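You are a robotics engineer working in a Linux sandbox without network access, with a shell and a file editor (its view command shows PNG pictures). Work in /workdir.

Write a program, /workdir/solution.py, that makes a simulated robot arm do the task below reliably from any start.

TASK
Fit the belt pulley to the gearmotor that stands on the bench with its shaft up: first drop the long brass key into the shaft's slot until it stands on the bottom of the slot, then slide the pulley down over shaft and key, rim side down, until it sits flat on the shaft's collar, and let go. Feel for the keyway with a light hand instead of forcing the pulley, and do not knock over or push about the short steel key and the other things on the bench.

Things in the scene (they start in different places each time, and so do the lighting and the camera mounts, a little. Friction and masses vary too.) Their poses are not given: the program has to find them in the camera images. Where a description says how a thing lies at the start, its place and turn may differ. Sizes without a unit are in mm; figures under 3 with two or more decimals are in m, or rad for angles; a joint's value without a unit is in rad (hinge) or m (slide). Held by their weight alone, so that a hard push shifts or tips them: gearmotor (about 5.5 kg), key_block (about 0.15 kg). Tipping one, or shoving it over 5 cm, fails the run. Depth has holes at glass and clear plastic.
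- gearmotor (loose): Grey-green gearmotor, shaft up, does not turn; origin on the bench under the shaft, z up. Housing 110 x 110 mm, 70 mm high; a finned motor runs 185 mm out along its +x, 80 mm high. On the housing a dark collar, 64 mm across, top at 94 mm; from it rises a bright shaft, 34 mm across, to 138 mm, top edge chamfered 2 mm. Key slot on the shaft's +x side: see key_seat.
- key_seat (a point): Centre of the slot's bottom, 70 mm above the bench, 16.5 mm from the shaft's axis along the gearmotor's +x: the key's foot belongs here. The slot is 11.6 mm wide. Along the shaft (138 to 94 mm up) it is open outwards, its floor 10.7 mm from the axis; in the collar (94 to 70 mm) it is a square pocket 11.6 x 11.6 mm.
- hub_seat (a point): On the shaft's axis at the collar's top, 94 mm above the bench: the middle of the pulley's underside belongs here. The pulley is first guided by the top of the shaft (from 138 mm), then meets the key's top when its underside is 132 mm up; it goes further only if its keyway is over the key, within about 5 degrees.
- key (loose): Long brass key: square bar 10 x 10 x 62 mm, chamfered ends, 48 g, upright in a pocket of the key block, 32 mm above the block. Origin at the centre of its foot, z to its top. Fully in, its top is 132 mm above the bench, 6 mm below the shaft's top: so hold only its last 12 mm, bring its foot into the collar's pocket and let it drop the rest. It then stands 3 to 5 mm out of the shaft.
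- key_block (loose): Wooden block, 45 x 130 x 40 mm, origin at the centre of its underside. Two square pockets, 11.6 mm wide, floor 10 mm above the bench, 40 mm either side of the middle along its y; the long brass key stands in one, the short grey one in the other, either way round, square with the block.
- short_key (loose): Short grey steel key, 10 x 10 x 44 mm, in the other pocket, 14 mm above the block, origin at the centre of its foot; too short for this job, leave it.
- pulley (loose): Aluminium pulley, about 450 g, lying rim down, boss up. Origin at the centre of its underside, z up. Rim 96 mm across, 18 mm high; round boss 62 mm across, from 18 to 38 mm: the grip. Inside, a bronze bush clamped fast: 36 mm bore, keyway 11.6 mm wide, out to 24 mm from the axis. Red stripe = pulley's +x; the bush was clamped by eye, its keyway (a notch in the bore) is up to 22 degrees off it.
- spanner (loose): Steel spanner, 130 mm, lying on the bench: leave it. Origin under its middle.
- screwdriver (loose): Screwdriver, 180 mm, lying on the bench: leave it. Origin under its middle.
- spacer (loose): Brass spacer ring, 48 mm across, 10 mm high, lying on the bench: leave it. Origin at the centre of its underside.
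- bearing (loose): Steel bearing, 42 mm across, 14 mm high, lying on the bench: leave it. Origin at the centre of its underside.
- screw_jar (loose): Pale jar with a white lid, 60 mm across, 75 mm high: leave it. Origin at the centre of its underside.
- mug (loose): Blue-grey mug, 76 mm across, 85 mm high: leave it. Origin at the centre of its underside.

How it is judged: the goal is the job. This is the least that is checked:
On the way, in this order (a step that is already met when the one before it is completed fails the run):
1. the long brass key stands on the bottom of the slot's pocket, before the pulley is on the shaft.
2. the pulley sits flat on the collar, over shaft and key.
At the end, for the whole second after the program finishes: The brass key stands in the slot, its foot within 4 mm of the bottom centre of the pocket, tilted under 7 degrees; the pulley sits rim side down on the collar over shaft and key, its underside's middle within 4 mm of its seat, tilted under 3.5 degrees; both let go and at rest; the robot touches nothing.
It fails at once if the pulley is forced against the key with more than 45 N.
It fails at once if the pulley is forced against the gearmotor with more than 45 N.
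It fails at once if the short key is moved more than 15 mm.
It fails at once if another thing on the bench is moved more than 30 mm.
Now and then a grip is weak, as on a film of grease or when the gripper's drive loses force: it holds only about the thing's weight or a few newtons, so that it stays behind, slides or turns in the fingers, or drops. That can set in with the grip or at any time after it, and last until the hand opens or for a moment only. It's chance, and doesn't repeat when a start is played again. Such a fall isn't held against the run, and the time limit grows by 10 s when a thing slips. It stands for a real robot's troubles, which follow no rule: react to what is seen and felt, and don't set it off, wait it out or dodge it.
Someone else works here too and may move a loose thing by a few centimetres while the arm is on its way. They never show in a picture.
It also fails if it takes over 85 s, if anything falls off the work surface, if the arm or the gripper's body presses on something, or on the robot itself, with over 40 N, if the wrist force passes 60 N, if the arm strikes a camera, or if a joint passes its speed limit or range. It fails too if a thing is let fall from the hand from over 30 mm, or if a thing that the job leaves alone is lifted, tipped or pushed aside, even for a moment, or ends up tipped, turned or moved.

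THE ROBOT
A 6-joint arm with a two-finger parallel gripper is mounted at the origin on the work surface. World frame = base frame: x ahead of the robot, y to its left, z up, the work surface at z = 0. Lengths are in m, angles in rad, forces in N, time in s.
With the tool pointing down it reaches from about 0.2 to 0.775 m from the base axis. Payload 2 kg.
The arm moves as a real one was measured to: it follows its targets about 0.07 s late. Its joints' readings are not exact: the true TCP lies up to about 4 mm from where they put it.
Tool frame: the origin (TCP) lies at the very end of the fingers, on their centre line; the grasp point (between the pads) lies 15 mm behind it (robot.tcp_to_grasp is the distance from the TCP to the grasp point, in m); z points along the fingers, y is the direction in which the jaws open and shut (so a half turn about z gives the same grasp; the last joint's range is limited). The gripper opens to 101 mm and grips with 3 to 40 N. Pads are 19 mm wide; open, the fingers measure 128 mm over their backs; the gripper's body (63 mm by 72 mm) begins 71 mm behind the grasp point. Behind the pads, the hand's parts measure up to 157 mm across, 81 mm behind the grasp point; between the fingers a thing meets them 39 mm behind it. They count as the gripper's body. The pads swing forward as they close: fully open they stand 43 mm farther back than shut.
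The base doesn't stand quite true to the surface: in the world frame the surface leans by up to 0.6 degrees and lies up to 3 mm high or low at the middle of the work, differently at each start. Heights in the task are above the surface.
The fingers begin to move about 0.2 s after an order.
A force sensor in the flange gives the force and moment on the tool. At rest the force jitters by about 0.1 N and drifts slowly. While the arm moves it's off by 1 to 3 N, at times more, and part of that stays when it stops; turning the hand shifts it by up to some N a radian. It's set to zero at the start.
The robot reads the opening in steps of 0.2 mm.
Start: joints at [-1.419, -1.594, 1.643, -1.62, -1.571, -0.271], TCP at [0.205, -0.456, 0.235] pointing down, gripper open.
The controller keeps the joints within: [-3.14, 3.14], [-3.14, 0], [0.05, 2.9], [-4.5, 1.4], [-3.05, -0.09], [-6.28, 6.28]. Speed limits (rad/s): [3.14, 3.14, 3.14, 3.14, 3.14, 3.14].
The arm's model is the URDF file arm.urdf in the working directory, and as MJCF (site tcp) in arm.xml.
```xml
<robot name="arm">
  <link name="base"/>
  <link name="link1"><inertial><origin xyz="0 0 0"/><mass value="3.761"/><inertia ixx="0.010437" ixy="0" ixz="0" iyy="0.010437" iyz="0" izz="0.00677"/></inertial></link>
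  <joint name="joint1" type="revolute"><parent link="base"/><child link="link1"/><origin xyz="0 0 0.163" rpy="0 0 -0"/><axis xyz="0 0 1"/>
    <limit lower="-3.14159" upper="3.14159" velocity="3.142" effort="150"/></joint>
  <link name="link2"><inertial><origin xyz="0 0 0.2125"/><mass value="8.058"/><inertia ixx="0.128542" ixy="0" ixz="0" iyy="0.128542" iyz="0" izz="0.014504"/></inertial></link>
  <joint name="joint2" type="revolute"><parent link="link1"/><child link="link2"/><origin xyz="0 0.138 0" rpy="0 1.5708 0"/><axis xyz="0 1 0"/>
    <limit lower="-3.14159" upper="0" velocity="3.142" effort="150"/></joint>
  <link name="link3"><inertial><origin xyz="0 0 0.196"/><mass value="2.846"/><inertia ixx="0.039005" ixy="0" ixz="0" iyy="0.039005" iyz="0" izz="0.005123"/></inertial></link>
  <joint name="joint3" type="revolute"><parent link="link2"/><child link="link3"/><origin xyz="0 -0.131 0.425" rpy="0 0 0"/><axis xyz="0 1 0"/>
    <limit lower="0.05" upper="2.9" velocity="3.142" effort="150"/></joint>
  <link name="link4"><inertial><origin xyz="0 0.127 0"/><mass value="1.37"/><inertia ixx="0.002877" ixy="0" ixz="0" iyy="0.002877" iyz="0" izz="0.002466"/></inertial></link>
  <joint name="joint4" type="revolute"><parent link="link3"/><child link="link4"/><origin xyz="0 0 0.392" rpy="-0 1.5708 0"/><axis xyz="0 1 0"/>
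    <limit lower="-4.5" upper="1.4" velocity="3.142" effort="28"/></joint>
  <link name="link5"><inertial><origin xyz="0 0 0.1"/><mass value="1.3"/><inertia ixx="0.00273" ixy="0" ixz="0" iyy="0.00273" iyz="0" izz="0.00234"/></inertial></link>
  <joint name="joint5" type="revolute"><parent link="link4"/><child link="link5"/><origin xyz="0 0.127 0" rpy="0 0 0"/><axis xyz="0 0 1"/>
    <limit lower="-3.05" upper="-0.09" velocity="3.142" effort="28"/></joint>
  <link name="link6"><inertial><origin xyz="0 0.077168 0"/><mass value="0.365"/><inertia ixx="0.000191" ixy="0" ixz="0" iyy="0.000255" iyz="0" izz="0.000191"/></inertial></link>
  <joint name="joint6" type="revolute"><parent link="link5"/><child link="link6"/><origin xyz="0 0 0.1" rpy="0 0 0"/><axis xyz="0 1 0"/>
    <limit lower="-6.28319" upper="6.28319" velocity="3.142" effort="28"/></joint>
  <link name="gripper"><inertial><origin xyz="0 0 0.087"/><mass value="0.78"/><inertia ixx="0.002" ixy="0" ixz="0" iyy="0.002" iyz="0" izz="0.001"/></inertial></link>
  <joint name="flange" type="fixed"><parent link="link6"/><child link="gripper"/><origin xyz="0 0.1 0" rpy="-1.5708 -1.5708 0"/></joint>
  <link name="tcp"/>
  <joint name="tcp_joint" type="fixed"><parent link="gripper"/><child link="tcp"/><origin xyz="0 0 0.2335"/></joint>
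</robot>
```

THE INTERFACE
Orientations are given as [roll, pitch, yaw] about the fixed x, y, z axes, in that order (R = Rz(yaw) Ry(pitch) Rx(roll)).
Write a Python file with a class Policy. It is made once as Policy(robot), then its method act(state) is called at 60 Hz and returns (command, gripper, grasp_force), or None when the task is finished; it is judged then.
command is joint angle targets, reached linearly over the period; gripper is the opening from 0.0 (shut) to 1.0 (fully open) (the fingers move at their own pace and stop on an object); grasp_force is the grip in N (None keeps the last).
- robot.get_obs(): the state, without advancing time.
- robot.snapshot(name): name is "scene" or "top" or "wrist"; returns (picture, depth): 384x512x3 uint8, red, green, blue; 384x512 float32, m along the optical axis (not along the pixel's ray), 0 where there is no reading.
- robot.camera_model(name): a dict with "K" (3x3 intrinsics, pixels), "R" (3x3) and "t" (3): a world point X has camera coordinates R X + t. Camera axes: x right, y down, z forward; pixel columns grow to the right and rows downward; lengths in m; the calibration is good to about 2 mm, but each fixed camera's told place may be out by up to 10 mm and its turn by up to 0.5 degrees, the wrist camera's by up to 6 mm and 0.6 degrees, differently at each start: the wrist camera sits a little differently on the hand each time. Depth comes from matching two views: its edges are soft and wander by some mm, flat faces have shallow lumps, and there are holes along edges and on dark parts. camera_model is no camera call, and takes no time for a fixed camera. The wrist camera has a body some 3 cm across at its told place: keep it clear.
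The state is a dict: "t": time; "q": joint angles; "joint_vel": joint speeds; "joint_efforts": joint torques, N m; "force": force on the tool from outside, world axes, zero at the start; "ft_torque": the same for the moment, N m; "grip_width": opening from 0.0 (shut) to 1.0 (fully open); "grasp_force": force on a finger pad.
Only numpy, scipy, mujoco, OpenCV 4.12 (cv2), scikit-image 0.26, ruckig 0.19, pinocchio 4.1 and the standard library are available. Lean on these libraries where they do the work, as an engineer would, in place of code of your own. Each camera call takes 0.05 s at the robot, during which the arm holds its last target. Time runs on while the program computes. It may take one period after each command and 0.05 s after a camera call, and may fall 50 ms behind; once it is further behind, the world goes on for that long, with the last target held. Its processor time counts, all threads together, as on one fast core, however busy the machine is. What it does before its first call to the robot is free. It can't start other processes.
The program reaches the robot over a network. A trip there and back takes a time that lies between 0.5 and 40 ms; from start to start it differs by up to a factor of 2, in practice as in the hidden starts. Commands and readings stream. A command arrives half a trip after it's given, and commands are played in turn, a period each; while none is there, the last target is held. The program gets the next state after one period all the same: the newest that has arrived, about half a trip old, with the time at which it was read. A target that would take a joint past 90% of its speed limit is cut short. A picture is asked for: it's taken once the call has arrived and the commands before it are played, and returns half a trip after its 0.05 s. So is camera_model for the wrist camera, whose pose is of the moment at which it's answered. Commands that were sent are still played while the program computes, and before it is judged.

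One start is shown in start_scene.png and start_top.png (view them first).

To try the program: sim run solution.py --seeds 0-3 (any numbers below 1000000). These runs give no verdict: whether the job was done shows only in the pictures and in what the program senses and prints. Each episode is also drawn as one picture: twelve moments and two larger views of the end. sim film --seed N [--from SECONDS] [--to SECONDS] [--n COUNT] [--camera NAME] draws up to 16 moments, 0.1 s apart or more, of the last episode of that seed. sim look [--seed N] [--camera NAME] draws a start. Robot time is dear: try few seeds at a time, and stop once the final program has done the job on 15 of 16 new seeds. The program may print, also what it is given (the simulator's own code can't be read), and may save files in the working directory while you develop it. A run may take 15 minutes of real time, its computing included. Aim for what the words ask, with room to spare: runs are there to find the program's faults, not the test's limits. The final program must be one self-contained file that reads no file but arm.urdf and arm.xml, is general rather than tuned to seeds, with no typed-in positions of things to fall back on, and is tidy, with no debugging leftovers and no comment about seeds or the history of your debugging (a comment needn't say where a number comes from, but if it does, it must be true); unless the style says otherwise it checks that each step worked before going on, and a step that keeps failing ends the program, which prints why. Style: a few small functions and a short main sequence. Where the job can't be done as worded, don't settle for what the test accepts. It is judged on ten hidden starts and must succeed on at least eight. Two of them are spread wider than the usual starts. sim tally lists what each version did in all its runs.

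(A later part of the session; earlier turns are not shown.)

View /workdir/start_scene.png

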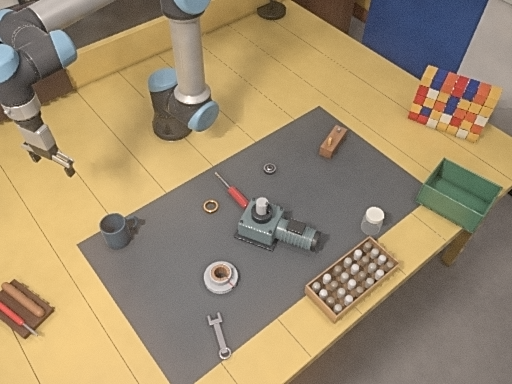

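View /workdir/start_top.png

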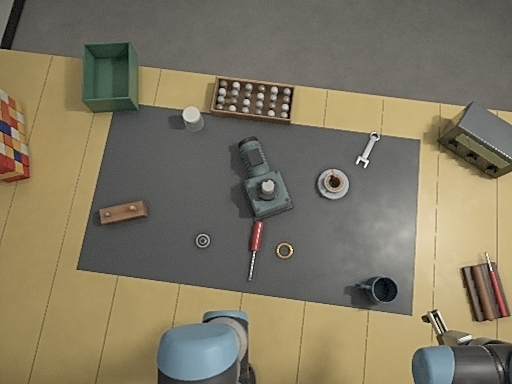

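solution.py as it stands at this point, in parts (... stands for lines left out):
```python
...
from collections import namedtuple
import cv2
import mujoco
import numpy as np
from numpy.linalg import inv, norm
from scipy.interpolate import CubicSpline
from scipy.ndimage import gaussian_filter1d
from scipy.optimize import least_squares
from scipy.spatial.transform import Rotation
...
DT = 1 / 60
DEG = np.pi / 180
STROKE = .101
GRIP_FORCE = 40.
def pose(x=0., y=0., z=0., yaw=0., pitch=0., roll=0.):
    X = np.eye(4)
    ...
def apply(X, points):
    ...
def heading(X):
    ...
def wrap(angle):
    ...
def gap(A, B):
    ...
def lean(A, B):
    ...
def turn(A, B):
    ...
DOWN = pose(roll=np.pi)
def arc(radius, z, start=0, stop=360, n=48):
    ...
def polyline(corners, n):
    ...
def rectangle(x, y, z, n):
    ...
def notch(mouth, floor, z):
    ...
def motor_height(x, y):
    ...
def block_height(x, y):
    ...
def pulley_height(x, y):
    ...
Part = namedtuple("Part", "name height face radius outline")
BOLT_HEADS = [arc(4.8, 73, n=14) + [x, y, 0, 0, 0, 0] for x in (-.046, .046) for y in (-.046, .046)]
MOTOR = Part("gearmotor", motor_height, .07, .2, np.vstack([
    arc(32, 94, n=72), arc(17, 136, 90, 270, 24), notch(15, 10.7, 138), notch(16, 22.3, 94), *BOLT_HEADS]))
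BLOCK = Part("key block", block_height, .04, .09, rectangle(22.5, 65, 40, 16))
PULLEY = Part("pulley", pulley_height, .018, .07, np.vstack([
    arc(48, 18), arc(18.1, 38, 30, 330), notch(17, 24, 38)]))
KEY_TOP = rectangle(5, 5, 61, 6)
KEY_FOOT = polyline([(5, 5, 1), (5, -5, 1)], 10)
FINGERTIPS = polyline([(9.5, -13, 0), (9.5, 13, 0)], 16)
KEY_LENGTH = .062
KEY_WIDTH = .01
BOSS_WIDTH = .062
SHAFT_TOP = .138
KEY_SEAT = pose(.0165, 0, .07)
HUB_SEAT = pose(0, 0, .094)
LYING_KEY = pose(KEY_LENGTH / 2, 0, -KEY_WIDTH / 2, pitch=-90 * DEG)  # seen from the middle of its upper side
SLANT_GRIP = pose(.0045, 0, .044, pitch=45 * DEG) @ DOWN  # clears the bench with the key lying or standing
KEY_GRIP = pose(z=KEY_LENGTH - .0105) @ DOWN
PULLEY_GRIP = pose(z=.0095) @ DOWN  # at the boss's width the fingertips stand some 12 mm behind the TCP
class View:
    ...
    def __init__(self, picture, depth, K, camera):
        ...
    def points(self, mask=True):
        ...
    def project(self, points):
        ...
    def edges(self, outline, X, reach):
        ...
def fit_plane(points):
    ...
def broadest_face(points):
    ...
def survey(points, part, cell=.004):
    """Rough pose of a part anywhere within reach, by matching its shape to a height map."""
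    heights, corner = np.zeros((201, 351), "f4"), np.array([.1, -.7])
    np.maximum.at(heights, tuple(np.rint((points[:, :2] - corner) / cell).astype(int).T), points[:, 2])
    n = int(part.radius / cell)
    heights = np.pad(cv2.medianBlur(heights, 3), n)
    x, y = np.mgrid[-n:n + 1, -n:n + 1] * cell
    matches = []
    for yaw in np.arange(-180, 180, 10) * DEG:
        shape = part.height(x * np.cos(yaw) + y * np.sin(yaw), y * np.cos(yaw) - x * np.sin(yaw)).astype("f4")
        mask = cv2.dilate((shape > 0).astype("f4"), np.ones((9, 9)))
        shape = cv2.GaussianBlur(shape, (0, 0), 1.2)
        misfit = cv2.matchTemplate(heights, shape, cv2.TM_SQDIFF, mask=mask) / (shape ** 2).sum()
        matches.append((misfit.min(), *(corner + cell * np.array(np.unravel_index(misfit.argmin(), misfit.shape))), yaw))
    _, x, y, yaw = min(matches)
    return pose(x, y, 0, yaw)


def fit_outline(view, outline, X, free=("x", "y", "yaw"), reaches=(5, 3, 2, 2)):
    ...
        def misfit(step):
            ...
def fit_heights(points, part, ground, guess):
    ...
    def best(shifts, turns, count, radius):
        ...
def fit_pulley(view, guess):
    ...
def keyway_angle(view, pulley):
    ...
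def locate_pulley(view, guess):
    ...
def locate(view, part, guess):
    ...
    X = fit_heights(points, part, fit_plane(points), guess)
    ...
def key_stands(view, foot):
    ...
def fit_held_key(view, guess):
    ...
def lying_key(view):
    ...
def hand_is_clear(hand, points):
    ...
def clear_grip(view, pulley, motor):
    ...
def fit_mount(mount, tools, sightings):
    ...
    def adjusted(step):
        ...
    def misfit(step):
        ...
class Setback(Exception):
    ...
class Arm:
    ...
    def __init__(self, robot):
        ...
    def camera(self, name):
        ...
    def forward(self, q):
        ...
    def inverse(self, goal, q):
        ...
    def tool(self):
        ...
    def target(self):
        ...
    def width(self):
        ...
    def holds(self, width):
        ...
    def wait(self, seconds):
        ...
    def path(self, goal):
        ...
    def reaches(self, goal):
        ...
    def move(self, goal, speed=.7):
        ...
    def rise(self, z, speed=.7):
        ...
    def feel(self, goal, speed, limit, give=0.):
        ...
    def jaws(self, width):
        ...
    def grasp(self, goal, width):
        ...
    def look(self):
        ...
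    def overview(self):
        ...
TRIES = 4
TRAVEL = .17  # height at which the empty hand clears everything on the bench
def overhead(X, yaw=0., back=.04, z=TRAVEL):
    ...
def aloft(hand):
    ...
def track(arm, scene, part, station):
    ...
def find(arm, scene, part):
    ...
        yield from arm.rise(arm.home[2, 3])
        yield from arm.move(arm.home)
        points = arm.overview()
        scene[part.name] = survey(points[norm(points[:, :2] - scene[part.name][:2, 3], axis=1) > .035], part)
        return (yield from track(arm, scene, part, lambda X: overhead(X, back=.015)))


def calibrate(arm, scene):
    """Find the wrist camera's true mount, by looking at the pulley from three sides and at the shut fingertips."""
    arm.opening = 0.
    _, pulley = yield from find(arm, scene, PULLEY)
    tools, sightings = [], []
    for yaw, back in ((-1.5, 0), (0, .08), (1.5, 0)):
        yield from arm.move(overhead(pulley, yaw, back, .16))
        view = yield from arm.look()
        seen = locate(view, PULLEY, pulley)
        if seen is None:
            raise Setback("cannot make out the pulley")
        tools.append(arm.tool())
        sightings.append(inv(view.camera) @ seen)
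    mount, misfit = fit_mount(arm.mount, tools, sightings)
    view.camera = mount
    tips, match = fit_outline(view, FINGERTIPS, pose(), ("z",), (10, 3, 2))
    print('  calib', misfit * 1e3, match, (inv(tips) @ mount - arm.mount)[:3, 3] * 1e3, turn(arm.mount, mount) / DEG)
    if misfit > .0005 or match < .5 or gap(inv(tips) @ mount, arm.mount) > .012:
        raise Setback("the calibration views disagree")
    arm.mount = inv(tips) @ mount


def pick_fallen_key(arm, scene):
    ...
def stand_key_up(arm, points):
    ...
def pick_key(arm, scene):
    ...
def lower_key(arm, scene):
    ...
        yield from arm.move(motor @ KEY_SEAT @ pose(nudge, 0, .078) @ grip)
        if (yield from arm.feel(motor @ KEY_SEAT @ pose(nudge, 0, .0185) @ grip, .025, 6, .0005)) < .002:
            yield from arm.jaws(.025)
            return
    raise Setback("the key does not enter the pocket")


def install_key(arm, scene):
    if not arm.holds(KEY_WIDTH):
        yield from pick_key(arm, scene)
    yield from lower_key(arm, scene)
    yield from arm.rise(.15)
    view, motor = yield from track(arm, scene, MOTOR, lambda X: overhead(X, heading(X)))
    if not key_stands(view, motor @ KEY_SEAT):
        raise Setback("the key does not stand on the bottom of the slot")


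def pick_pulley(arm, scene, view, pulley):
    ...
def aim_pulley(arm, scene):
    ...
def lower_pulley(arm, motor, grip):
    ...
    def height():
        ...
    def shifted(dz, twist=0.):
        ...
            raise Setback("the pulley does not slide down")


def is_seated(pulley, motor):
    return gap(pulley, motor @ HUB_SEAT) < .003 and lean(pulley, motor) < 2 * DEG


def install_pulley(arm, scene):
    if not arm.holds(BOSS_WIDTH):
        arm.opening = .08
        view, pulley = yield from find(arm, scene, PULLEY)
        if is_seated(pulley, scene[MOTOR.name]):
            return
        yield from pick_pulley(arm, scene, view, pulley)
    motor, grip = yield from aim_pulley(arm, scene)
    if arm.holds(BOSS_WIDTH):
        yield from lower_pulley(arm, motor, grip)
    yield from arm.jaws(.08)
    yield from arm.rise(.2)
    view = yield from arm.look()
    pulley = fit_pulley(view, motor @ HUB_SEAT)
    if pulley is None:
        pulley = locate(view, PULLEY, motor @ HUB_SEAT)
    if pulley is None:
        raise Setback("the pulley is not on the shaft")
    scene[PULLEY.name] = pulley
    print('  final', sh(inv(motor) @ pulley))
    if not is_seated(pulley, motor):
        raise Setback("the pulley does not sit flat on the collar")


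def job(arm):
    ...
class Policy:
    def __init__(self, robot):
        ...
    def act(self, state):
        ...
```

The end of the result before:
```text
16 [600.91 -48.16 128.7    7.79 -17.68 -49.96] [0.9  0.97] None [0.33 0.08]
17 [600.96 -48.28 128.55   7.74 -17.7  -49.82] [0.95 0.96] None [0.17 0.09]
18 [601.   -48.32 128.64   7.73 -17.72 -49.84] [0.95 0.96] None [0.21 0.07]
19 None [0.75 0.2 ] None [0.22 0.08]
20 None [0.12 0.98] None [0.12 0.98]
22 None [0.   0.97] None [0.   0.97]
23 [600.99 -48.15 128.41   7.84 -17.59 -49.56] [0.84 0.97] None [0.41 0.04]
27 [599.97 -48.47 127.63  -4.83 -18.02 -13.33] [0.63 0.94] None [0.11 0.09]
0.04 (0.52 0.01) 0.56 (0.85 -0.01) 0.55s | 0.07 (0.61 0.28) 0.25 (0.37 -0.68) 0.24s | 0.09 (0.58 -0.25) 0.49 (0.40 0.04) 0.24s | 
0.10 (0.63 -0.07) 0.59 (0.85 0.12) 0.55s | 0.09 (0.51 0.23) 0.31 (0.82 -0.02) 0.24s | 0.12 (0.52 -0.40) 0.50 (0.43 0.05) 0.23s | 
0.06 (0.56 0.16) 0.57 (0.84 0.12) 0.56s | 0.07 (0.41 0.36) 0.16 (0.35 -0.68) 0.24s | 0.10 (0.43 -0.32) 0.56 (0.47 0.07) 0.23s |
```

```bash
cd /workdir; python - <<'E'
import re
s=open('solution.py').read()
def rep(a,b):
    global s
    assert a in s,a;s=s.replace(a,b)
rep("np.pad(cv2.medianBlur(heights, 3), n)","np.pad(cv2.medianBlur(heights, 3), ((n, n), (0, 0)))")
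rep("        matches.append((misfit.min(), *(corner + cell * np.array(np.unravel_index(misfit.argmin(), misfit.shape))), yaw))\n",
"        least, _, (column, row), _ = cv2.minMaxLoc(misfit)\n        matches.append((least, *corner + [cell * row, cell * (column + n)], yaw))\n")
s=''.join(l for l in s.splitlines(True) if not re.match(r"\s*(print\('  |STAT)",l))
rep("def calibrate(arm, scene):","def calibrate(arm, scene):")
rep("def install_key(arm, scene):\n",'def install_key(arm, scene):\n    """Get the key into the slot and see that it stands on the bottom."""\n')
rep("def install_pulley(arm, scene):\n",'def install_pulley(arm, scene):\n    """Get the pulley onto the shaft, let go and see that it sits on the collar."""\n')
open('solution.py','w').write(s)
E
cat solution.py | sed -n '1,330p'; wc solution.py
```

```bash
cd /workdir; sed -n '331,$p' solution.py; sim run solution.py --seeds 100-103
```

```text
"""Fit the long key and then the pulley to the gearmotor's shaft.

The top camera finds the parts roughly. The wrist camera, calibrated at the start of the run, measures
them and whatever the hand holds. Both insertions are done by feel. Poses are 4x4 matrices; units are
m, rad, N and s, except in the outline builders, which take mm and degrees.
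"""
from collections import namedtuple

import cv2
import mujoco
import numpy as np
from numpy.linalg import inv, norm
from scipy.interpolate import CubicSpline
from scipy.ndimage import gaussian_filter1d
from scipy.optimize import least_squares
from scipy.spatial.transform import Rotation

cv2.setNumThreads(1)

DT = 1 / 60
DEG = np.pi / 180
STROKE = .101
GRIP_FORCE = 40.


# ---------------------------------------------------------------- geometry

def pose(x=0., y=0., z=0., yaw=0., pitch=0., roll=0.):
    X = np.eye(4)
    X[:3, :3] = Rotation.from_euler("xyz", [roll, pitch, yaw]).as_matrix()
    X[:3, 3] = x, y, z
    return X


def apply(X, points):
    return points @ X[:3, :3].T + X[:3, 3]


def heading(X):
    return np.arctan2(X[1, 0], X[0, 0])


def wrap(angle):
    return (angle + np.pi) % (2 * np.pi) - np.pi


def gap(A, B):
    return norm(A[:3, 3] - B[:3, 3])


def lean(A, B):
    return norm(A[:3, 2] - B[:3, 2])


def turn(A, B):
    """Rotation vector from A to B, in world axes."""
    return Rotation.from_matrix(B[:3, :3] @ A[:3, :3].T).as_rotvec()


DOWN = pose(roll=np.pi)


# ---------------------------------------------------------------- models of the parts

def arc(radius, z, start=0, stop=360, n=48):
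    """Outline samples: rows of a point and its tangent."""
    a = np.linspace(start, stop, n) * DEG
    return np.c_[radius * np.cos(a), radius * np.sin(a), z + 0 * a, -np.sin(a), np.cos(a), 0 * a] / 1000


def polyline(corners, n):
    corners, s = np.array(corners, float), np.linspace(.15, .85, n)[:, None]
    return np.vstack([np.c_[a + s * (b - a), 0 * s + (b - a) / norm(b - a)]
                      for a, b in zip(corners, corners[1:])]) / 1000


def rectangle(x, y, z, n):
    return polyline([(x, y, z), (-x, y, z), (-x, -y, z), (x, -y, z), (x, y, z)], n)


def notch(mouth, floor, z):
    return polyline([(mouth, 5.8, z), (floor, 5.8, z), (floor, -5.8, z), (mouth, -5.8, z)], 6)


def motor_height(x, y):
    r, y = np.hypot(x, y), abs(y)
    return np.select([(abs(x - .0165) < .0058) & (y < .0058), r < .017, r < .032, (abs(x) < .055) & (y < .055),
                      (x > 0) & (x < .185) & (y < .033)], [.07, .138, .094, .07, .072])


def block_height(x, y):
    return .04 * ((abs(x) < .0225) & (abs(y) < .065))


def pulley_height(x, y):
    """The pulley's x axis is taken through its keyway here, not along the stripe."""
    r = np.hypot(x, y)
    bore = (r < .018) | ((x > 0) & (x < .024) & (abs(y) < .0058))
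    return np.select([bore, r < .031, r < .048], [.002, .038, .018])


# height: z over (x, y); face: height of a broad flat face; radius: extent, with a margin; outline: its visible edges
Part = namedtuple("Part", "name height face radius outline")
BOLT_HEADS = [arc(4.8, 73, n=14) + [x, y, 0, 0, 0, 0] for x in (-.046, .046) for y in (-.046, .046)]
MOTOR = Part("gearmotor", motor_height, .07, .2, np.vstack([
    arc(32, 94, n=72), arc(17, 136, 90, 270, 24), notch(15, 10.7, 138), notch(16, 22.3, 94), *BOLT_HEADS]))
BLOCK = Part("key block", block_height, .04, .09, rectangle(22.5, 65, 40, 16))
PULLEY = Part("pulley", pulley_height, .018, .07, np.vstack([
    arc(48, 18), arc(18.1, 38, 30, 330), notch(17, 24, 38)]))
KEY_TOP = rectangle(5, 5, 61, 6)
KEY_FOOT = polyline([(5, 5, 1), (5, -5, 1)], 10)
FINGERTIPS = polyline([(9.5, -13, 0), (9.5, 13, 0)], 16)

KEY_LENGTH = .062
KEY_WIDTH = .01
BOSS_WIDTH = .062
SHAFT_TOP = .138
KEY_SEAT = pose(.0165, 0, .07)
HUB_SEAT = pose(0, 0, .094)
LYING_KEY = pose(KEY_LENGTH / 2, 0, -KEY_WIDTH / 2, pitch=-90 * DEG)  # seen from the middle of its upper side
SLANT_GRIP = pose(.0045, 0, .044, pitch=45 * DEG) @ DOWN  # clears the bench with the key lying or standing
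KEY_GRIP = pose(z=KEY_LENGTH - .0105) @ DOWN
PULLEY_GRIP = pose(z=.0095) @ DOWN  # at the boss's width the fingertips stand some 12 mm behind the TCP


# ---------------------------------------------------------------- vision

class View:
    """A picture with its depth, taken by a camera at the given pose."""

    def __init__(self, picture, depth, K, camera):
        self.picture = cv2.GaussianBlur(picture.astype("f4"), (0, 0), .7)
        self.depth, self.K, self.camera = depth, K, camera

    def points(self, mask=True):
        v, u = np.nonzero((self.depth > 0) & mask)
        return apply(self.camera, np.c_[u, v, np.ones(len(u))] @ inv(self.K).T * self.depth[v, u, None])

    def project(self, points):
        """Pixels and depths of points."""
        p = apply(inv(self.camera), points) @ self.K.T
        return p[:, :2] / p[:, 2:], p[:, 2]

    def edges(self, outline, X, reach):
        """The unhidden outline points, the strongest edge within reach pixels of each, and its normal."""
        pixel, depth = self.project(apply(X, outline[:, :3]))
        along = self.project(apply(X, outline[:, :3] + outline[:, 3:]))[0] - pixel
        normal = along[:, ::-1] * [1, -1] / norm(along, axis=1)[:, None]
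        steps = np.arange(-reach - .75, reach + .8, .25)
        scan = (pixel[:, None] + steps[:, None] * normal[:, None]).astype("f4")
        colour = cv2.remap(self.picture, scan, None, cv2.INTER_CUBIC)
        seen = cv2.remap(self.depth, scan, None, cv2.INTER_NEAREST, borderValue=1e-3)
        shown = ~((seen > 0) & (seen < depth[:, None] - .012))[:, abs(steps) < 2].any(1)
        steps = steps[3:-3]
        strength = norm(colour[:, 6:] - colour[:, :-6], axis=2) * np.exp(-(steps / reach / 2) ** 2)
        edge = pixel + steps[strength.argmax(1), None] * normal
        return outline[shown, :3], edge[shown], normal[shown]


def fit_plane(points):
    """Frame whose xy plane runs through the bulk of the points, which lie near z = 0."""
    points = points[::len(points) // 3000 + 1]
    A, plane = np.c_[points[:, :2], np.ones(len(points))], np.zeros(3)
    for band in (.025, .012, .006, .003, .002):
        near = abs(points[:, 2] - A @ plane) < band
        plane = np.linalg.lstsq(A[near], points[near, 2], rcond=None)[0]
    return pose(z=plane[2], pitch=-np.arctan(plane[0]), roll=np.arctan(plane[1]))


def broadest_face(points):
    """Frame on the plane, at any height and up to 45 degrees off level, that holds the most points."""
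    a, b, c = np.random.default_rng(0).choice(points, (3, 300))
    normals = np.cross(b - a, c - a)
    normals *= np.sign(normals[:, 2:]) / (norm(normals, axis=1, keepdims=True) + 1e-12)
    support = (abs(points @ normals.T - (a * normals).sum(1)) < .001).sum(0) * (normals[:, 2] > .7)
    origin, (nx, ny, nz) = a[support.argmax()], normals[support.argmax()]
    return pose(*origin, pitch=np.arctan2(nx, nz), roll=-np.arcsin(ny))


def survey(points, part, cell=.004):
    """Rough pose of a part anywhere within reach, by matching its shape to a height map."""
    heights, corner = np.zeros((201, 351), "f4"), np.array([.1, -.7])
    np.maximum.at(heights, tuple(np.rint((points[:, :2] - corner) / cell).astype(int).T), points[:, 2])
    n = int(part.radius / cell)
    heights = np.pad(cv2.medianBlur(heights, 3), ((n, n), (0, 0)))
    x, y = np.mgrid[-n:n + 1, -n:n + 1] * cell
    matches = []
    for yaw in np.arange(-180, 180, 10) * DEG:
        shape = part.height(x * np.cos(yaw) + y * np.sin(yaw), y * np.cos(yaw) - x * np.sin(yaw)).astype("f4")
        mask = cv2.dilate((shape > 0).astype("f4"), np.ones((9, 9)))
        shape = cv2.GaussianBlur(shape, (0, 0), 1.2)
        misfit = cv2.matchTemplate(heights, shape, cv2.TM_SQDIFF, mask=mask) / (shape ** 2).sum()
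        least, _, (column, row), _ = cv2.minMaxLoc(misfit)
        matches.append((least, *corner + [cell * row, cell * (column + n)], yaw))
    _, x, y, yaw = min(matches)
    return pose(x, y, 0, yaw)


def fit_outline(view, outline, X, free=("x", "y", "yaw"), reaches=(5, 3, 2, 2)):
    """Pull an outline onto the picture's edges. Returns the pose and the share of points that match."""
    for reach in reaches:
        points, edge, normal = view.edges(outline, X, reach)
        if len(points) < len(outline) / 6:
            return X, 0.

        def misfit(step):
            return ((view.project(apply(X @ pose(**dict(zip(free, step))), points))[0] - edge) * normal).sum(1)

        fit = least_squares(misfit, np.zeros(len(free)), loss="cauchy", f_scale=reach / 4, x_scale="jac", ftol=1e-4)
        X = X @ pose(**dict(zip(free, fit.x)))
    points, edge, _ = view.edges(outline, X, 5)
    return X, np.mean(norm(view.project(apply(X, points))[0] - edge, axis=1) < 1.1)


def fit_heights(points, part, ground, guess):
    """Coarse-to-fine search for the place and turn on the ground plane at which the part explains the points."""
    points, guess = apply(inv(ground), points), inv(ground) @ guess
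    x, y, yaw = *guess[:2, 3], heading(guess)

    def best(shifts, turns, count, radius):
        p = points[np.hypot(points[:, 0] - x, points[:, 1] - y) < radius]
        p = p[::len(p) // count + 1].astype("f4")
        grid = np.stack(np.meshgrid(x + shifts, y + shifts, yaw + turns), -1).reshape(-1, 3, 1).astype("f4")
        dx, dy, c, s = p[:, 0] - grid[:, 0], p[:, 1] - grid[:, 1], np.cos(grid[:, 2]), np.sin(grid[:, 2])
        misfit = abs(p[:, 2] - part.height(c * dx + s * dy, c * dy - s * dx))
        return grid[np.minimum(misfit, .012).sum(1).argmin(), :, 0]

    still, few = np.zeros(1), np.arange(-2, 3)
    x, y, yaw = best(np.arange(-9, 10) * .007, still, 1200, .13)
    for step in (.004, .002, .001):
        x, y, yaw = best(few * step, still, 2500, part.radius)
        x, y, yaw = best(still, np.arange(-25, 26) * DEG, 2500, part.radius * .8)
    return ground @ pose(x, y, 0, yaw)


def fit_pulley(view, guess):
    """Full pose of the pulley, which may be tilted or off the bench, from a close guess. None if it is not there."""
    points, X = view.points()[::3], guess
    for _ in range(2):
        x, y, z = apply(inv(X), points).T
        r, z = np.hypot(x, y), z - pulley_height(x, y)
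        faces = ((abs(r - .025) < .003) | (abs(r - .04) < .004)) & (abs(z) < .016)
        if faces.sum() < 150:
            return None
        X, match = fit_outline(view, PULLEY.outline, X @ fit_plane(np.c_[x, y, z][faces]))
    if lean(X, guess) < DEG:  # less than its small faces can tell
        step = inv(guess) @ X
        X, match = fit_outline(view, PULLEY.outline, guess @ pose(*step[:3, 3], heading(step)), reaches=(2,))
    return X if match > .5 and np.mean(abs(z[faces]) < .002) > .5 else None


def keyway_angle(view, pulley):
    """The direction, from the pose's x axis, in which the top of the bush is missing."""
    angles = np.arange(0, 360, 2) * DEG
    ring = np.vstack([arc(radius, 38, 0, 358, len(angles))[:, :3] for radius in (20, 21, 22)])
    pixel, depth = view.project(apply(pulley, ring))
    seen = cv2.remap(view.depth, pixel[None].astype("f4"), None, cv2.INTER_NEAREST)[0]
    sunk = np.where(seen > 0, np.clip(seen - depth, 0, .01), .005).reshape(3, -1).sum(0)
    return angles[gaussian_filter1d(sunk, 5, mode="wrap").argmax()]


def locate_pulley(view, guess):
    """Pose of the pulley within some cm of the guess, flat on the bench or perched on something, or None."""
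    points = view.points()[::3]
    grounds = [fit_plane(points)]
    near = points[norm(points[:, :2] - guess[:2, 3], axis=1) < .045]
    if len(near):
        grounds += [broadest_face(near) @ pose(z=-face) for face in (.018, .038)]
    for ground in grounds:
        X = fit_pulley(view, fit_heights(points, PULLEY, ground, guess))
        if X is not None:
            return fit_pulley(view, X @ pose(yaw=keyway_angle(view, X)))
    return None


def locate(view, part, guess):
    """Pose of a part that stands within some cm of the guess, or None."""
    if part is PULLEY:
        return locate_pulley(view, guess)
    points = view.points()[::3]
    X = fit_heights(points, part, fit_plane(points), guess)
    x, y, z = apply(inv(X), points).T
    face = z[(part.height(x, y) == part.face) & (abs(z - part.face) < .005)]
    if len(face) < 300:
        return None
    outline = part.outline.copy()
    if part is BLOCK:
        # The grain hides edges between two wooden faces, so a side that is in view counts by its lower edge.
        to_camera = (inv(X) @ view.camera)[:3, 3] - outline[:, :3]
        outline[np.cross(to_camera, outline[:, 3:])[:, 2] > 0, 2] = .001
    X, match = fit_outline(view, outline, X @ pose(z=np.median(face) - part.face))
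    return X if match > .4 else None


def key_stands(view, foot):
    """Whether the long key's top is seen where it would be if the key stood at this pose."""
    x, y, z = apply(inv(foot), view.points()).T
    top = z[(abs(x) < .005) & (abs(y) < .004) & (abs(z - KEY_LENGTH) < .02)] - KEY_LENGTH
    return np.sum(abs(top) < .002) > max(25, len(top) / 4)


def fit_held_key(view, guess):
    """Pose of the key in the hand, where it may have turned about the pads, or None.

    In the picture a key that has slid looks like one that has turned, so the depth has to bear a turn out."""
    pivot = KEY_LENGTH - .005
    x, y, z = apply(inv(guess), view.points()).T
    side = (abs(x - .005) < .015) & (abs(y) < .0025) & (z > .008) & (z < .04)
    if side.sum() < 30:
        return None
    by_depth = np.median((x[side] - .005) * pivot / (pivot - z[side]))
    foot, _ = fit_outline(view, KEY_FOOT, guess @ pose(by_depth), ("x",))
    shift = np.median([0, by_depth, (inv(guess) @ foot)[0, 3]])
    return guess @ pose(shift, pitch=-shift / pivot)


def lying_key(view):
    """Pose of the middle of the upper side of a brass bar of the key's size, x along it, or None."""
    brass = cv2.inRange(cv2.cvtColor(view.picture.astype("u1"), cv2.COLOR_RGB2HSV), (14, 70, 60), (30, 255, 255))
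    points = view.points()
    raised = np.ones_like(brass)
    raised[view.depth > 0] = apply(inv(fit_plane(points)), points)[:, 2] > .003
    _, labels, stats, _ = cv2.connectedComponentsWithStats(cv2.medianBlur(brass * raised, 3))
    for label in np.nonzero(stats[:, cv2.CC_STAT_AREA] > 120)[0][1:]:
        p = view.points(labels == label)
        if len(p) < 100:
            continue
        z, eye = np.percentile(p[:, 2], 75), view.camera[:3, 3]
        flat = (eye + (p - eye) * (z - eye[2]) / (p[:, 2:] - eye[2]))[:, :2]
        spread, axes = np.linalg.eigh(np.cov(flat.T))
  802  4680 34889 solution.py
```

```text
        width, length = np.sqrt(12 * spread)
        if abs(length - KEY_LENGTH) < .01 and width < .017:
            return pose(*flat.mean(0), z, np.arctan2(axes[1, 1], axes[0, 1]))
    return None


def hand_is_clear(hand, points):
    """Whether no points lie in the nearly shut fingers, the gripper's body or the wrist camera."""
    p = apply(inv(hand), points)
    x, y, back = abs(p[:, 0]), abs(p[:, 1]), -p[:, 2]
    body = (back > -.003) & (x < np.minimum(.013 + .3 * back, .06)) & (y < np.minimum(.028 + .4 * back, .06))
    return np.sum(body | (norm(p - [.094, .021, -.172], axis=1) < .05)) < 3


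def clear_grip(view, pulley, motor):
    """The hand's pose on the pulley that keeps the fingers off its neighbours and turns the wrist least."""
    p = apply(inv(pulley), view.points()[::7])
    x, y, _ = p[(norm(p[:, :2], axis=1) < .09) & (p[:, 2] > .045) & (p[:, 2] < .14)].T
    yaw = np.arange(-180, 180, 5) * DEG
    in_the_way = (abs(np.outer(np.cos(yaw), x) + np.outer(np.sin(yaw), y)) < .028).sum(1)
    cost = in_the_way + wrap(heading(pulley) + yaw) ** 2 + wrap(heading(motor) + yaw) ** 2
    return pose(yaw=yaw[cost.argmin()]) @ PULLEY_GRIP


def fit_mount(mount, tools, sightings):
    """The camera's pose on the hand under which all sightings of one part agree, and the misfit left.

    The camera's place along the tool axis cannot be told from these and is kept."""
    def adjusted(step):
        return pose(*step[:2]) @ mount @ pose(0, 0, 0, *step[2:])

    def misfit(step):
        poses = np.array([tool @ adjusted(step) @ seen for tool, seen in zip(tools, sightings)])
        features = np.c_[poses[:, :2, 3], .2 * poses[:, :2, 2]]
        return (features - features.mean(0)).ravel()

    fit = least_squares(misfit, np.zeros(5), method="lm")
    return adjusted(fit.x), abs(fit.fun).max()


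# ---------------------------------------------------------------- the arm

class Setback(Exception):
    """A step did not work."""


class Arm:
    """Motion and sensing. Methods that take time are generators, which yield once per control period."""

    def __init__(self, robot):
        self.model = mujoco.MjModel.from_xml_path("arm.xml")
        self.data = mujoco.MjData(self.model)
        self.robot, self.state = robot, robot.get_obs()
        self.q, self.opening = np.array(self.state["q"]), STROKE
        self.K, camera = self.camera("wrist")
        self.home = self.tool()
        self.mount = inv(self.home) @ camera

    def camera(self, name):
        told, X = self.robot.camera_model(name), np.eye(4)
        X[:3, :3], X[:3, 3] = told["R"], told["t"]
        return np.array(told["K"]), inv(X)

    def forward(self, q):
        self.data.qpos[:] = q
        mujoco.mj_kinematics(self.model, self.data)
        X = np.eye(4)
        X[:3, :3], X[:3, 3] = self.data.site_xmat[0].reshape(3, 3), self.data.site_xpos[0]
        return X

    def inverse(self, goal, q):
        J = np.zeros((6, 6))
        for _ in range(30):
            X = self.forward(q)
            error = np.r_[goal[:3, 3] - X[:3, 3], turn(X, goal)]
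            if norm(error) < 1e-6 and np.all((q > self.model.jnt_range[:, 0]) & (q < self.model.jnt_range[:, 1])):
                return q
            mujoco.mj_comPos(self.model, self.data)
            mujoco.mj_jacSite(self.model, self.data, J[:3], J[3:], 0)
            q = q + np.linalg.solve(J.T @ J + 1e-6 * np.eye(6), J.T @ error)
        raise Setback("a pose is out of reach")

    def tool(self):
        return self.forward(self.state["q"])

    def target(self):
        return self.forward(self.q)

    def width(self):
        return self.state["grip_width"] * STROKE

    def holds(self, width):
        """Whether the fingers have stopped on a thing this wide. Under load the opening reads up to 3 mm low."""
        return -.006 < self.width() - width < .003

    def wait(self, seconds):
        for _ in range(round(seconds / DT)):
            yield

    def path(self, goal):
        """Joint angles at even steps along the straight line to the goal."""
        a, b = (np.r_[X[:3, 3], Rotation.from_matrix((X @ DOWN)[:3, :3]).as_euler("ZYX")] for X in (self.target(), goal))
        b[3] = a[3] + wrap(b[3] - a[3])
        last_joint = self.q[5] - (b[3] - a[3])
        if abs(last_joint) > 4 and abs(b[3] - a[3]) > 1:
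            b[3] += 2 * np.pi * np.sign(last_joint)
        path = [self.q]
        for point in np.linspace(a, b, 17)[1:]:
            path.append(self.inverse(pose(*point) @ DOWN, path[-1]))
        return path

    def reaches(self, goal):
        try:
            return self.path(goal)[-1][2] > .4
        except Setback:
            return False

    def move(self, goal, speed=.7):
        """Straight, smooth move; speed is the peak of the TCP's."""
        path = self.path(goal)
        distance, sweep = gap(self.target(), goal), (len(path) - 1) * abs(np.diff(path, axis=0)).max()
        seconds = max(.15, 1.875 * distance / speed, 1.875 * sweep / 2.3, np.sqrt(distance * 2.5), np.sqrt(sweep * .7))
        spline = CubicSpline(np.linspace(0, 1, len(path)), path)
        for u in np.linspace(0, 1, int(seconds / DT) + 2)[1:]:
            self.q = spline(u ** 3 * (10 - 15 * u + 6 * u * u))
            yield

    def rise(self, z, speed=.7):
        X = self.target()
        if X[2, 3] < z:
            yield from self.move(pose(z=z - X[2, 3]) @ X, speed)

    def feel(self, goal, speed, limit, give=0.):
        """Advance to the goal's position, slowing to a halt as the resistance nears the limit.

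        Sideways forces are yielded to at the rate give (m/s per N). Returns the distance left."""
        X, readings = self.target(), []
        left = gap(X, goal)
        axis = (goal[:3, 3] - X[:3, 3]) / left
        for _ in range(6):
            readings.append(self.state["force"])
            yield
        zero, v, stalled = np.mean(readings, 0), 0., 0.
        while left > 1e-6 and stalled < .4:
            force = self.state["force"] - zero
            resistance = -force @ axis
            side = force + resistance * axis
            load = max(resistance, norm(side) / 2) / limit
            v = min(v + .15 * DT, max(speed * min(1, 2 - 2 * load), -.004), left / DT)
            stalled = stalled + DT if load > .75 else max(0, stalled - DT / 4)
            X[:3, 3] += (v * axis + give * side * np.clip(norm(side) - 1.5, 0, 5) / (norm(side) + 1e-9)) * DT
            left -= v * DT
            self.q = self.inverse(X, self.q)
            yield
        return left

    def jaws(self, width):
        """Order an opening and wait until the fingers have stopped."""
        self.opening = width
        yield from self.wait(.35)
        for _ in range(15):
            before = self.width()
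            yield from self.wait(.1)
            if abs(self.width() - before) < .0003:
                return

    def grasp(self, goal, width):
        """Come down gently on the goal and close on a thing of the given width."""
        yield from self.move(goal @ pose(z=-.015))
        if (yield from self.feel(goal, .025, 8)) > .001:
            raise Setback("the fingers met something on the way down")
        yield from self.jaws(width - .01)
        if not self.holds(width) or self.state["grasp_force"] < GRIP_FORCE / 3:
            yield from self.jaws(width + .015)
            raise Setback("the fingers got no firm hold")

    def look(self):
        yield from self.wait(.2)
        return View(*self.robot.snapshot("wrist"), self.K, self.tool() @ self.mount)

    def overview(self):
        """The top camera's points around the work, with z as the height above the bench."""
        points = View(*self.robot.snapshot("top"), *self.camera("top")).points()
        points = points[(abs(points[:, 0] - .5) < .4) & (abs(points[:, 1]) < .7)]
        return np.c_[points[:, :2], apply(inv(fit_plane(points)), points)[:, 2]]


# ---------------------------------------------------------------- the job

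TRIES = 4
TRAVEL = .17  # height at which the empty hand clears everything on the bench


def overhead(X, yaw=0., back=.04, z=TRAVEL):
    """Hand pose from which the wrist camera looks down on X."""
    return pose(*X[:2, 3], max(z, X[2, 3] + .07), yaw) @ pose(-back) @ DOWN


def aloft(hand):
    return pose(z=.21 - hand[2, 3]) @ hand


def track(arm, scene, part, station):
    """Go to the hand pose station(the part's pose) and look, until the part is where it was expected."""
    misses = 0
    for _ in range(6):
        expected = scene[part.name]
        yield from arm.move(station(expected))
        view = yield from arm.look()
        seen = locate(view, part, expected)
        if seen is None:
            misses += 1
            if misses == 3:
                break
            continue
        scene[part.name] = seen
        if gap(seen, expected) < .002:
            return view, seen
    raise Setback(f"cannot make out the {part.name}")


def find(arm, scene, part):
    """Look down on a part. If it has gone, clear the top camera's view and search the rest of the bench."""
    yield from arm.rise(max(TRAVEL, scene[PULLEY.name][2, 3] + .07))
    try:
        return (yield from track(arm, scene, part, lambda X: overhead(X, back=.015)))
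    except Setback:
        yield from arm.rise(arm.home[2, 3])
        yield from arm.move(arm.home)
        points = arm.overview()
        scene[part.name] = survey(points[norm(points[:, :2] - scene[part.name][:2, 3], axis=1) > .035], part)
        return (yield from track(arm, scene, part, lambda X: overhead(X, back=.015)))


def calibrate(arm, scene):
    """Find the wrist camera's true mount, by looking at the pulley from three sides and at the shut fingertips."""
    arm.opening = 0.
    _, pulley = yield from find(arm, scene, PULLEY)
    tools, sightings = [], []
    for yaw, back in ((-1.5, 0), (0, .08), (1.5, 0)):
        yield from arm.move(overhead(pulley, yaw, back, .16))
        view = yield from arm.look()
        seen = locate(view, PULLEY, pulley)
        if seen is None:
            raise Setback("cannot make out the pulley")
        tools.append(arm.tool())
        sightings.append(inv(view.camera) @ seen)
    mount, misfit = fit_mount(arm.mount, tools, sightings)
    view.camera = mount
    tips, match = fit_outline(view, FINGERTIPS, pose(), ("z",), (10, 3, 2))
    if misfit > .0005 or match < .5 or gap(inv(tips) @ mount, arm.mount) > .012:
        raise Setback("the calibration views disagree")
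    arm.mount = inv(tips) @ mount


def pick_fallen_key(arm, scene):
    """Search the way from the block to the gearmotor and take the key at a slant. Returns the points seen."""
    block, motor = scene[BLOCK.name], scene[MOTOR.name]
    for place in ((block + motor) / 2, block, motor):
        yield from arm.move(overhead(place, back=0, z=.27))
        wide = yield from arm.look()
        bar = lying_key(wide)
        if bar is not None:
            yield from arm.move(overhead(bar, back=.07))
            bar = lying_key((yield from arm.look()))
        if bar is not None:
            break
    else:
        raise Setback("cannot find the long key")
    points = wide.points(wide.depth > .23)[::3]  # without the hand itself
    higher = points[points[:, 2] > bar[2, 3] + .004]
    hands = [bar @ pose(yaw=yaw) @ LYING_KEY @ SLANT_GRIP for yaw in (0, np.pi)]
    hands = [X for X in hands if hand_is_clear(X, higher) and arm.reaches(aloft(X))]
    if not hands:
        raise Setback("the hand cannot get at the fallen key")
    hand = min(hands, key=lambda X: abs(heading(X)))
    yield from arm.move(aloft(hand))
    yield from arm.move(pose(z=.016) @ hand, .25)
    yield from arm.feel(pose(z=.003) @ hand, .015, 6)
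    yield from arm.feel(pose(z=-.006) @ hand, .005, 5)
    yield from arm.grasp(pose(z=.0025) @ arm.target(), KEY_WIDTH)
    yield from arm.move(aloft(hand))
    return points


def stand_key_up(arm, points):
    """Stand the key, held at a slant, on the nearest clear spot among the points. Returns its pose."""
    bench = fit_plane(points)
    height = apply(inv(bench), points)[:, 2]
    things, spots = points[height > .005][::3], points[abs(height) < .002][::101]
    spots = spots[np.argsort(norm(spots - arm.target()[:3, 3], axis=1))]
    feet = (pose(*spot, yaw) for spot in spots if norm(things[:, :2] - spot[:2], axis=1).min() > .06
            for yaw in np.array([90, -90, 135, -135]) * DEG)
    foot = next((X for X in feet if hand_is_clear(X @ SLANT_GRIP, things) and arm.reaches(aloft(X @ SLANT_GRIP))), None)
    if foot is None:
        raise Setback("there is no room to stand the key up")
    yield from arm.move(aloft(foot @ SLANT_GRIP))
    yield from arm.move(foot @ pose(z=.008) @ SLANT_GRIP, .25)
    yield from arm.feel(foot @ pose(z=-.008) @ SLANT_GRIP, .006, 5)
    yield from arm.jaws(.026)
    yield from arm.move(aloft(arm.target()), .3)
    yield from arm.move(overhead(foot, back=.085))
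    view = yield from arm.look()
    p = apply(inv(foot), view.points())
    top = p[(norm(p[:, :2], axis=1) < .02) & (abs(p[:, 2] - KEY_LENGTH) < .006)]
    if len(top) < 30:
        raise Setback("the key did not stay standing")
    key, _ = fit_outline(view, KEY_TOP, foot @ pose(*top[:, :2].mean(0), -.001), ("x", "y"), (3, 2))
    return key @ pose(yaw=-np.pi / 2 * np.round(heading(key) / (np.pi / 2)))


def pick_key(arm, scene):
    """Take the long key by its top: out of the block or, if it has fallen, off the bench."""
    arm.opening = .026
    view, block = yield from find(arm, scene, BLOCK)
    facing = np.pi * (abs(heading(block)) > np.pi / 2)
    pockets = [pose(0, y, .01, facing) for y in (-.04, .04)]
    pocket = next((P for P in pockets if key_stands(view, block @ P)), None)
    if pocket is None:
        key = yield from stand_key_up(arm, (yield from pick_fallen_key(arm, scene)))
        yield from arm.move(overhead(key, heading(key), 0))
    else:
        _, block = yield from track(arm, scene, BLOCK, lambda X: X @ pocket @ pose(z=.03) @ KEY_GRIP)
        key = block @ pocket
    yield from arm.grasp(key @ KEY_GRIP, KEY_WIDTH)
    yield from arm.move(key @ pose(z=.035) @ KEY_GRIP, .12)
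    if not arm.holds(KEY_WIDTH):
        raise Setback("the key stayed behind")


def lower_key(arm, scene):
    """Lower the key along the slot until its foot is in the pocket, and let it drop the rest."""
    yield from arm.rise(.205)
    for nudge in (0, .0007, -.0007):
        view, motor = yield from track(arm, scene, MOTOR, lambda X: X @ KEY_SEAT @ pose(z=.08) @ KEY_GRIP)
        key = fit_held_key(view, arm.tool() @ inv(KEY_GRIP))
        if not arm.holds(KEY_WIDTH):
            return
        if key is None:
            raise Setback("cannot make out the key in the hand")
        grip = inv(key) @ arm.tool()
        yield from arm.move(motor @ KEY_SEAT @ pose(nudge, 0, .078) @ grip)
        if (yield from arm.feel(motor @ KEY_SEAT @ pose(nudge, 0, .0185) @ grip, .025, 6, .0005)) < .002:
            yield from arm.jaws(.025)
            return
    raise Setback("the key does not enter the pocket")


def install_key(arm, scene):
    """Get the key into the slot and see that it stands on the bottom."""
    if not arm.holds(KEY_WIDTH):
        yield from pick_key(arm, scene)
    yield from lower_key(arm, scene)
    yield from arm.rise(.15)
    view, motor = yield from track(arm, scene, MOTOR, lambda X: overhead(X, heading(X)))
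    if not key_stands(view, motor @ KEY_SEAT):
        raise Setback("the key does not stand on the bottom of the slot")


def pick_pulley(arm, scene, view, pulley):
    """Take the pulley by its boss and see that it comes up with the hand."""
    grip = scene["grip"] = clear_grip(view, pulley, scene[MOTOR.name])
    yield from arm.move(overhead(pulley, heading(pulley @ grip), 0))
    _, pulley = yield from track(arm, scene, PULLEY, lambda X: X @ pose(z=.035) @ grip)
    yield from arm.grasp(pulley @ grip, BOSS_WIDTH)
    left = yield from arm.feel(pose(z=.02) @ pulley @ grip, .03, 20)
    held = fit_pulley((yield from arm.look()), arm.tool() @ inv(grip))
    if left > .001 or held is None or gap(held @ grip, arm.tool()) > .003:
        if arm.holds(BOSS_WIDTH):
            yield from arm.feel(pulley @ grip, .015, 6)
        yield from arm.jaws(.08)
        raise Setback("the pulley did not come up with the hand")


def aim_pulley(arm, scene):
    """Bring the pulley just over the shaft, its keyway over the key. Returns the gearmotor's pose and the grip."""
    grip, motor = scene["grip"], scene[MOTOR.name]
    yield from arm.rise(TRAVEL)
    yield from arm.move(motor @ pose(z=.16) @ grip)
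    view = yield from arm.look()
    seen = locate(view, MOTOR, motor)
    if seen is None or gap(seen, motor) > .0015:
        # The pulley hides the shaft from here, so step back to measure it afresh.
        view, motor = yield from track(arm, scene, MOTOR, lambda X: X @ pose(z=.16) @ grip @ pose(-.07))
    held = fit_pulley(view, arm.tool() @ inv(grip))
    if arm.holds(BOSS_WIDTH):
        if held is None:
            raise Setback("cannot make out the pulley in the hand")
        grip = inv(held) @ arm.tool()
        yield from arm.move(motor @ pose(z=SHAFT_TOP + .004) @ grip)
    return motor, grip


def lower_pulley(arm, motor, grip):
    """Feel the pulley onto the shaft, twist it while it rests on the key, and press it lightly onto the collar."""
    def height():
        return (inv(motor) @ arm.target() @ inv(grip))[2, 3]

    def shifted(dz, twist=0.):
        return arm.target() @ inv(grip) @ pose(z=dz, yaw=twist * DEG) @ grip

    yield from arm.feel(shifted(.126 - height()), .007, 8, .0005)
    for twist in np.diff([0, 5, -5, 10, -10, 15, -15, 20, -20]):
        if not (.127 < height() < .134 and arm.holds(BOSS_WIDTH)):
            break
        yield from arm.move(shifted(.002))
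        yield from arm.move(shifted(0, twist))
        yield from arm.feel(shifted(.126 - height()), .007, 8, .0005)
    for start, stop, speed in ((.127, .098, .02), (.099, .09, .005)):
        if height() < start and arm.holds(BOSS_WIDTH):
            yield from arm.feel(shifted(stop - height()), speed, 8, .0005)
    # Any lower, and a pulley that has slid down the pads may be home already.
    if height() > .112 and arm.holds(BOSS_WIDTH):
        yield from arm.feel(shifted(.145 - height()), .03, 20, .0005)
        if arm.holds(BOSS_WIDTH):
            raise Setback("the pulley does not slide down")


def is_seated(pulley, motor):
    return gap(pulley, motor @ HUB_SEAT) < .003 and lean(pulley, motor) < 2 * DEG


def install_pulley(arm, scene):
    """Get the pulley onto the shaft, let go and see that it sits on the collar."""
    if not arm.holds(BOSS_WIDTH):
        arm.opening = .08
        view, pulley = yield from find(arm, scene, PULLEY)
        if is_seated(pulley, scene[MOTOR.name]):
            return
        yield from pick_pulley(arm, scene, view, pulley)
    motor, grip = yield from aim_pulley(arm, scene)
    if arm.holds(BOSS_WIDTH):
        yield from lower_pulley(arm, motor, grip)
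    yield from arm.jaws(.08)
    yield from arm.rise(.2)
    view = yield from arm.look()
    pulley = fit_pulley(view, motor @ HUB_SEAT)
    if pulley is None:
        pulley = locate(view, PULLEY, motor @ HUB_SEAT)
    if pulley is None:
        raise Setback("the pulley is not on the shaft")
    scene[PULLEY.name] = pulley
    if not is_seated(pulley, motor):
        raise Setback("the pulley does not sit flat on the collar")


def job(arm):
    points = arm.overview()
    scene = {part.name: survey(points, part) for part in (MOTOR, BLOCK, PULLEY)}
    for step in (calibrate, install_key, install_pulley):
        for _ in range(TRIES):
            try:
                yield from step(arm, scene)
                break
            except Setback as reason:
                print(f"{arm.state['t']:.1f} s, {step.__name__}: {reason}")
        else:
            print(f"Giving up: {step.__name__} failed {TRIES} times.")
            return
    print("The key and the pulley are fitted.")


class Policy:
    def __init__(self, robot):
        self.arm = Arm(robot)
        self.steps = job(self.arm)

    def act(self, state):
        self.arm.state = state
        for _ in self.steps:
            return self.arm.q, self.arm.opening / STROKE, GRIP_FORCE
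        return None
seed 100: ran (36.63 s, 1.23 s of it while the program computed)
  peaks (forces smoothed over 0.04 s; joint_speed as a share of its limit): {'wrist_N': 11.09, 'joint_speed': 0.72}
  printed:
    The key and the pulley are fitted.
seed 101: ran (36.78 s, 1.18 s of it while the program computed)
  peaks (forces smoothed over 0.04 s; joint_speed as a share of its limit): {'wrist_N': 8.6, 'joint_speed': 0.71}
  printed:
    The key and the pulley are fitted.
seed 102: ran (39.61 s, 1.16 s of it while the program computed)
  peaks (forces smoothed over 0.04 s; joint_speed as a share of its limit): {'wrist_N': 7.96, 'joint_speed': 0.72}; upsets: ['pulley was moved 26 mm at 1.6 s']
  printed:
    The key and the pulley are fitted.
seed 103: ran (36.49 s, 1.12 s of it while the program computed)
  peaks (forces smoothed over 0.04 s; joint_speed as a share of its limit): {'wrist_N': 9.08, 'joint_speed': 0.72}; upsets: ['gearmotor was moved 18 mm at 1.9 s']
  printed:
    The key and the pulley are fitted.
seed 100 drawn, picture: /workdir/pics/film_27_100.png
seed 101 drawn, picture: /workdir/pics/film_27_101.png
seed 102 drawn, picture: /workdir/pics/film_27_102.png
seed 103 drawn, picture: /workdir/pics/film_27_103.png
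4 run
```

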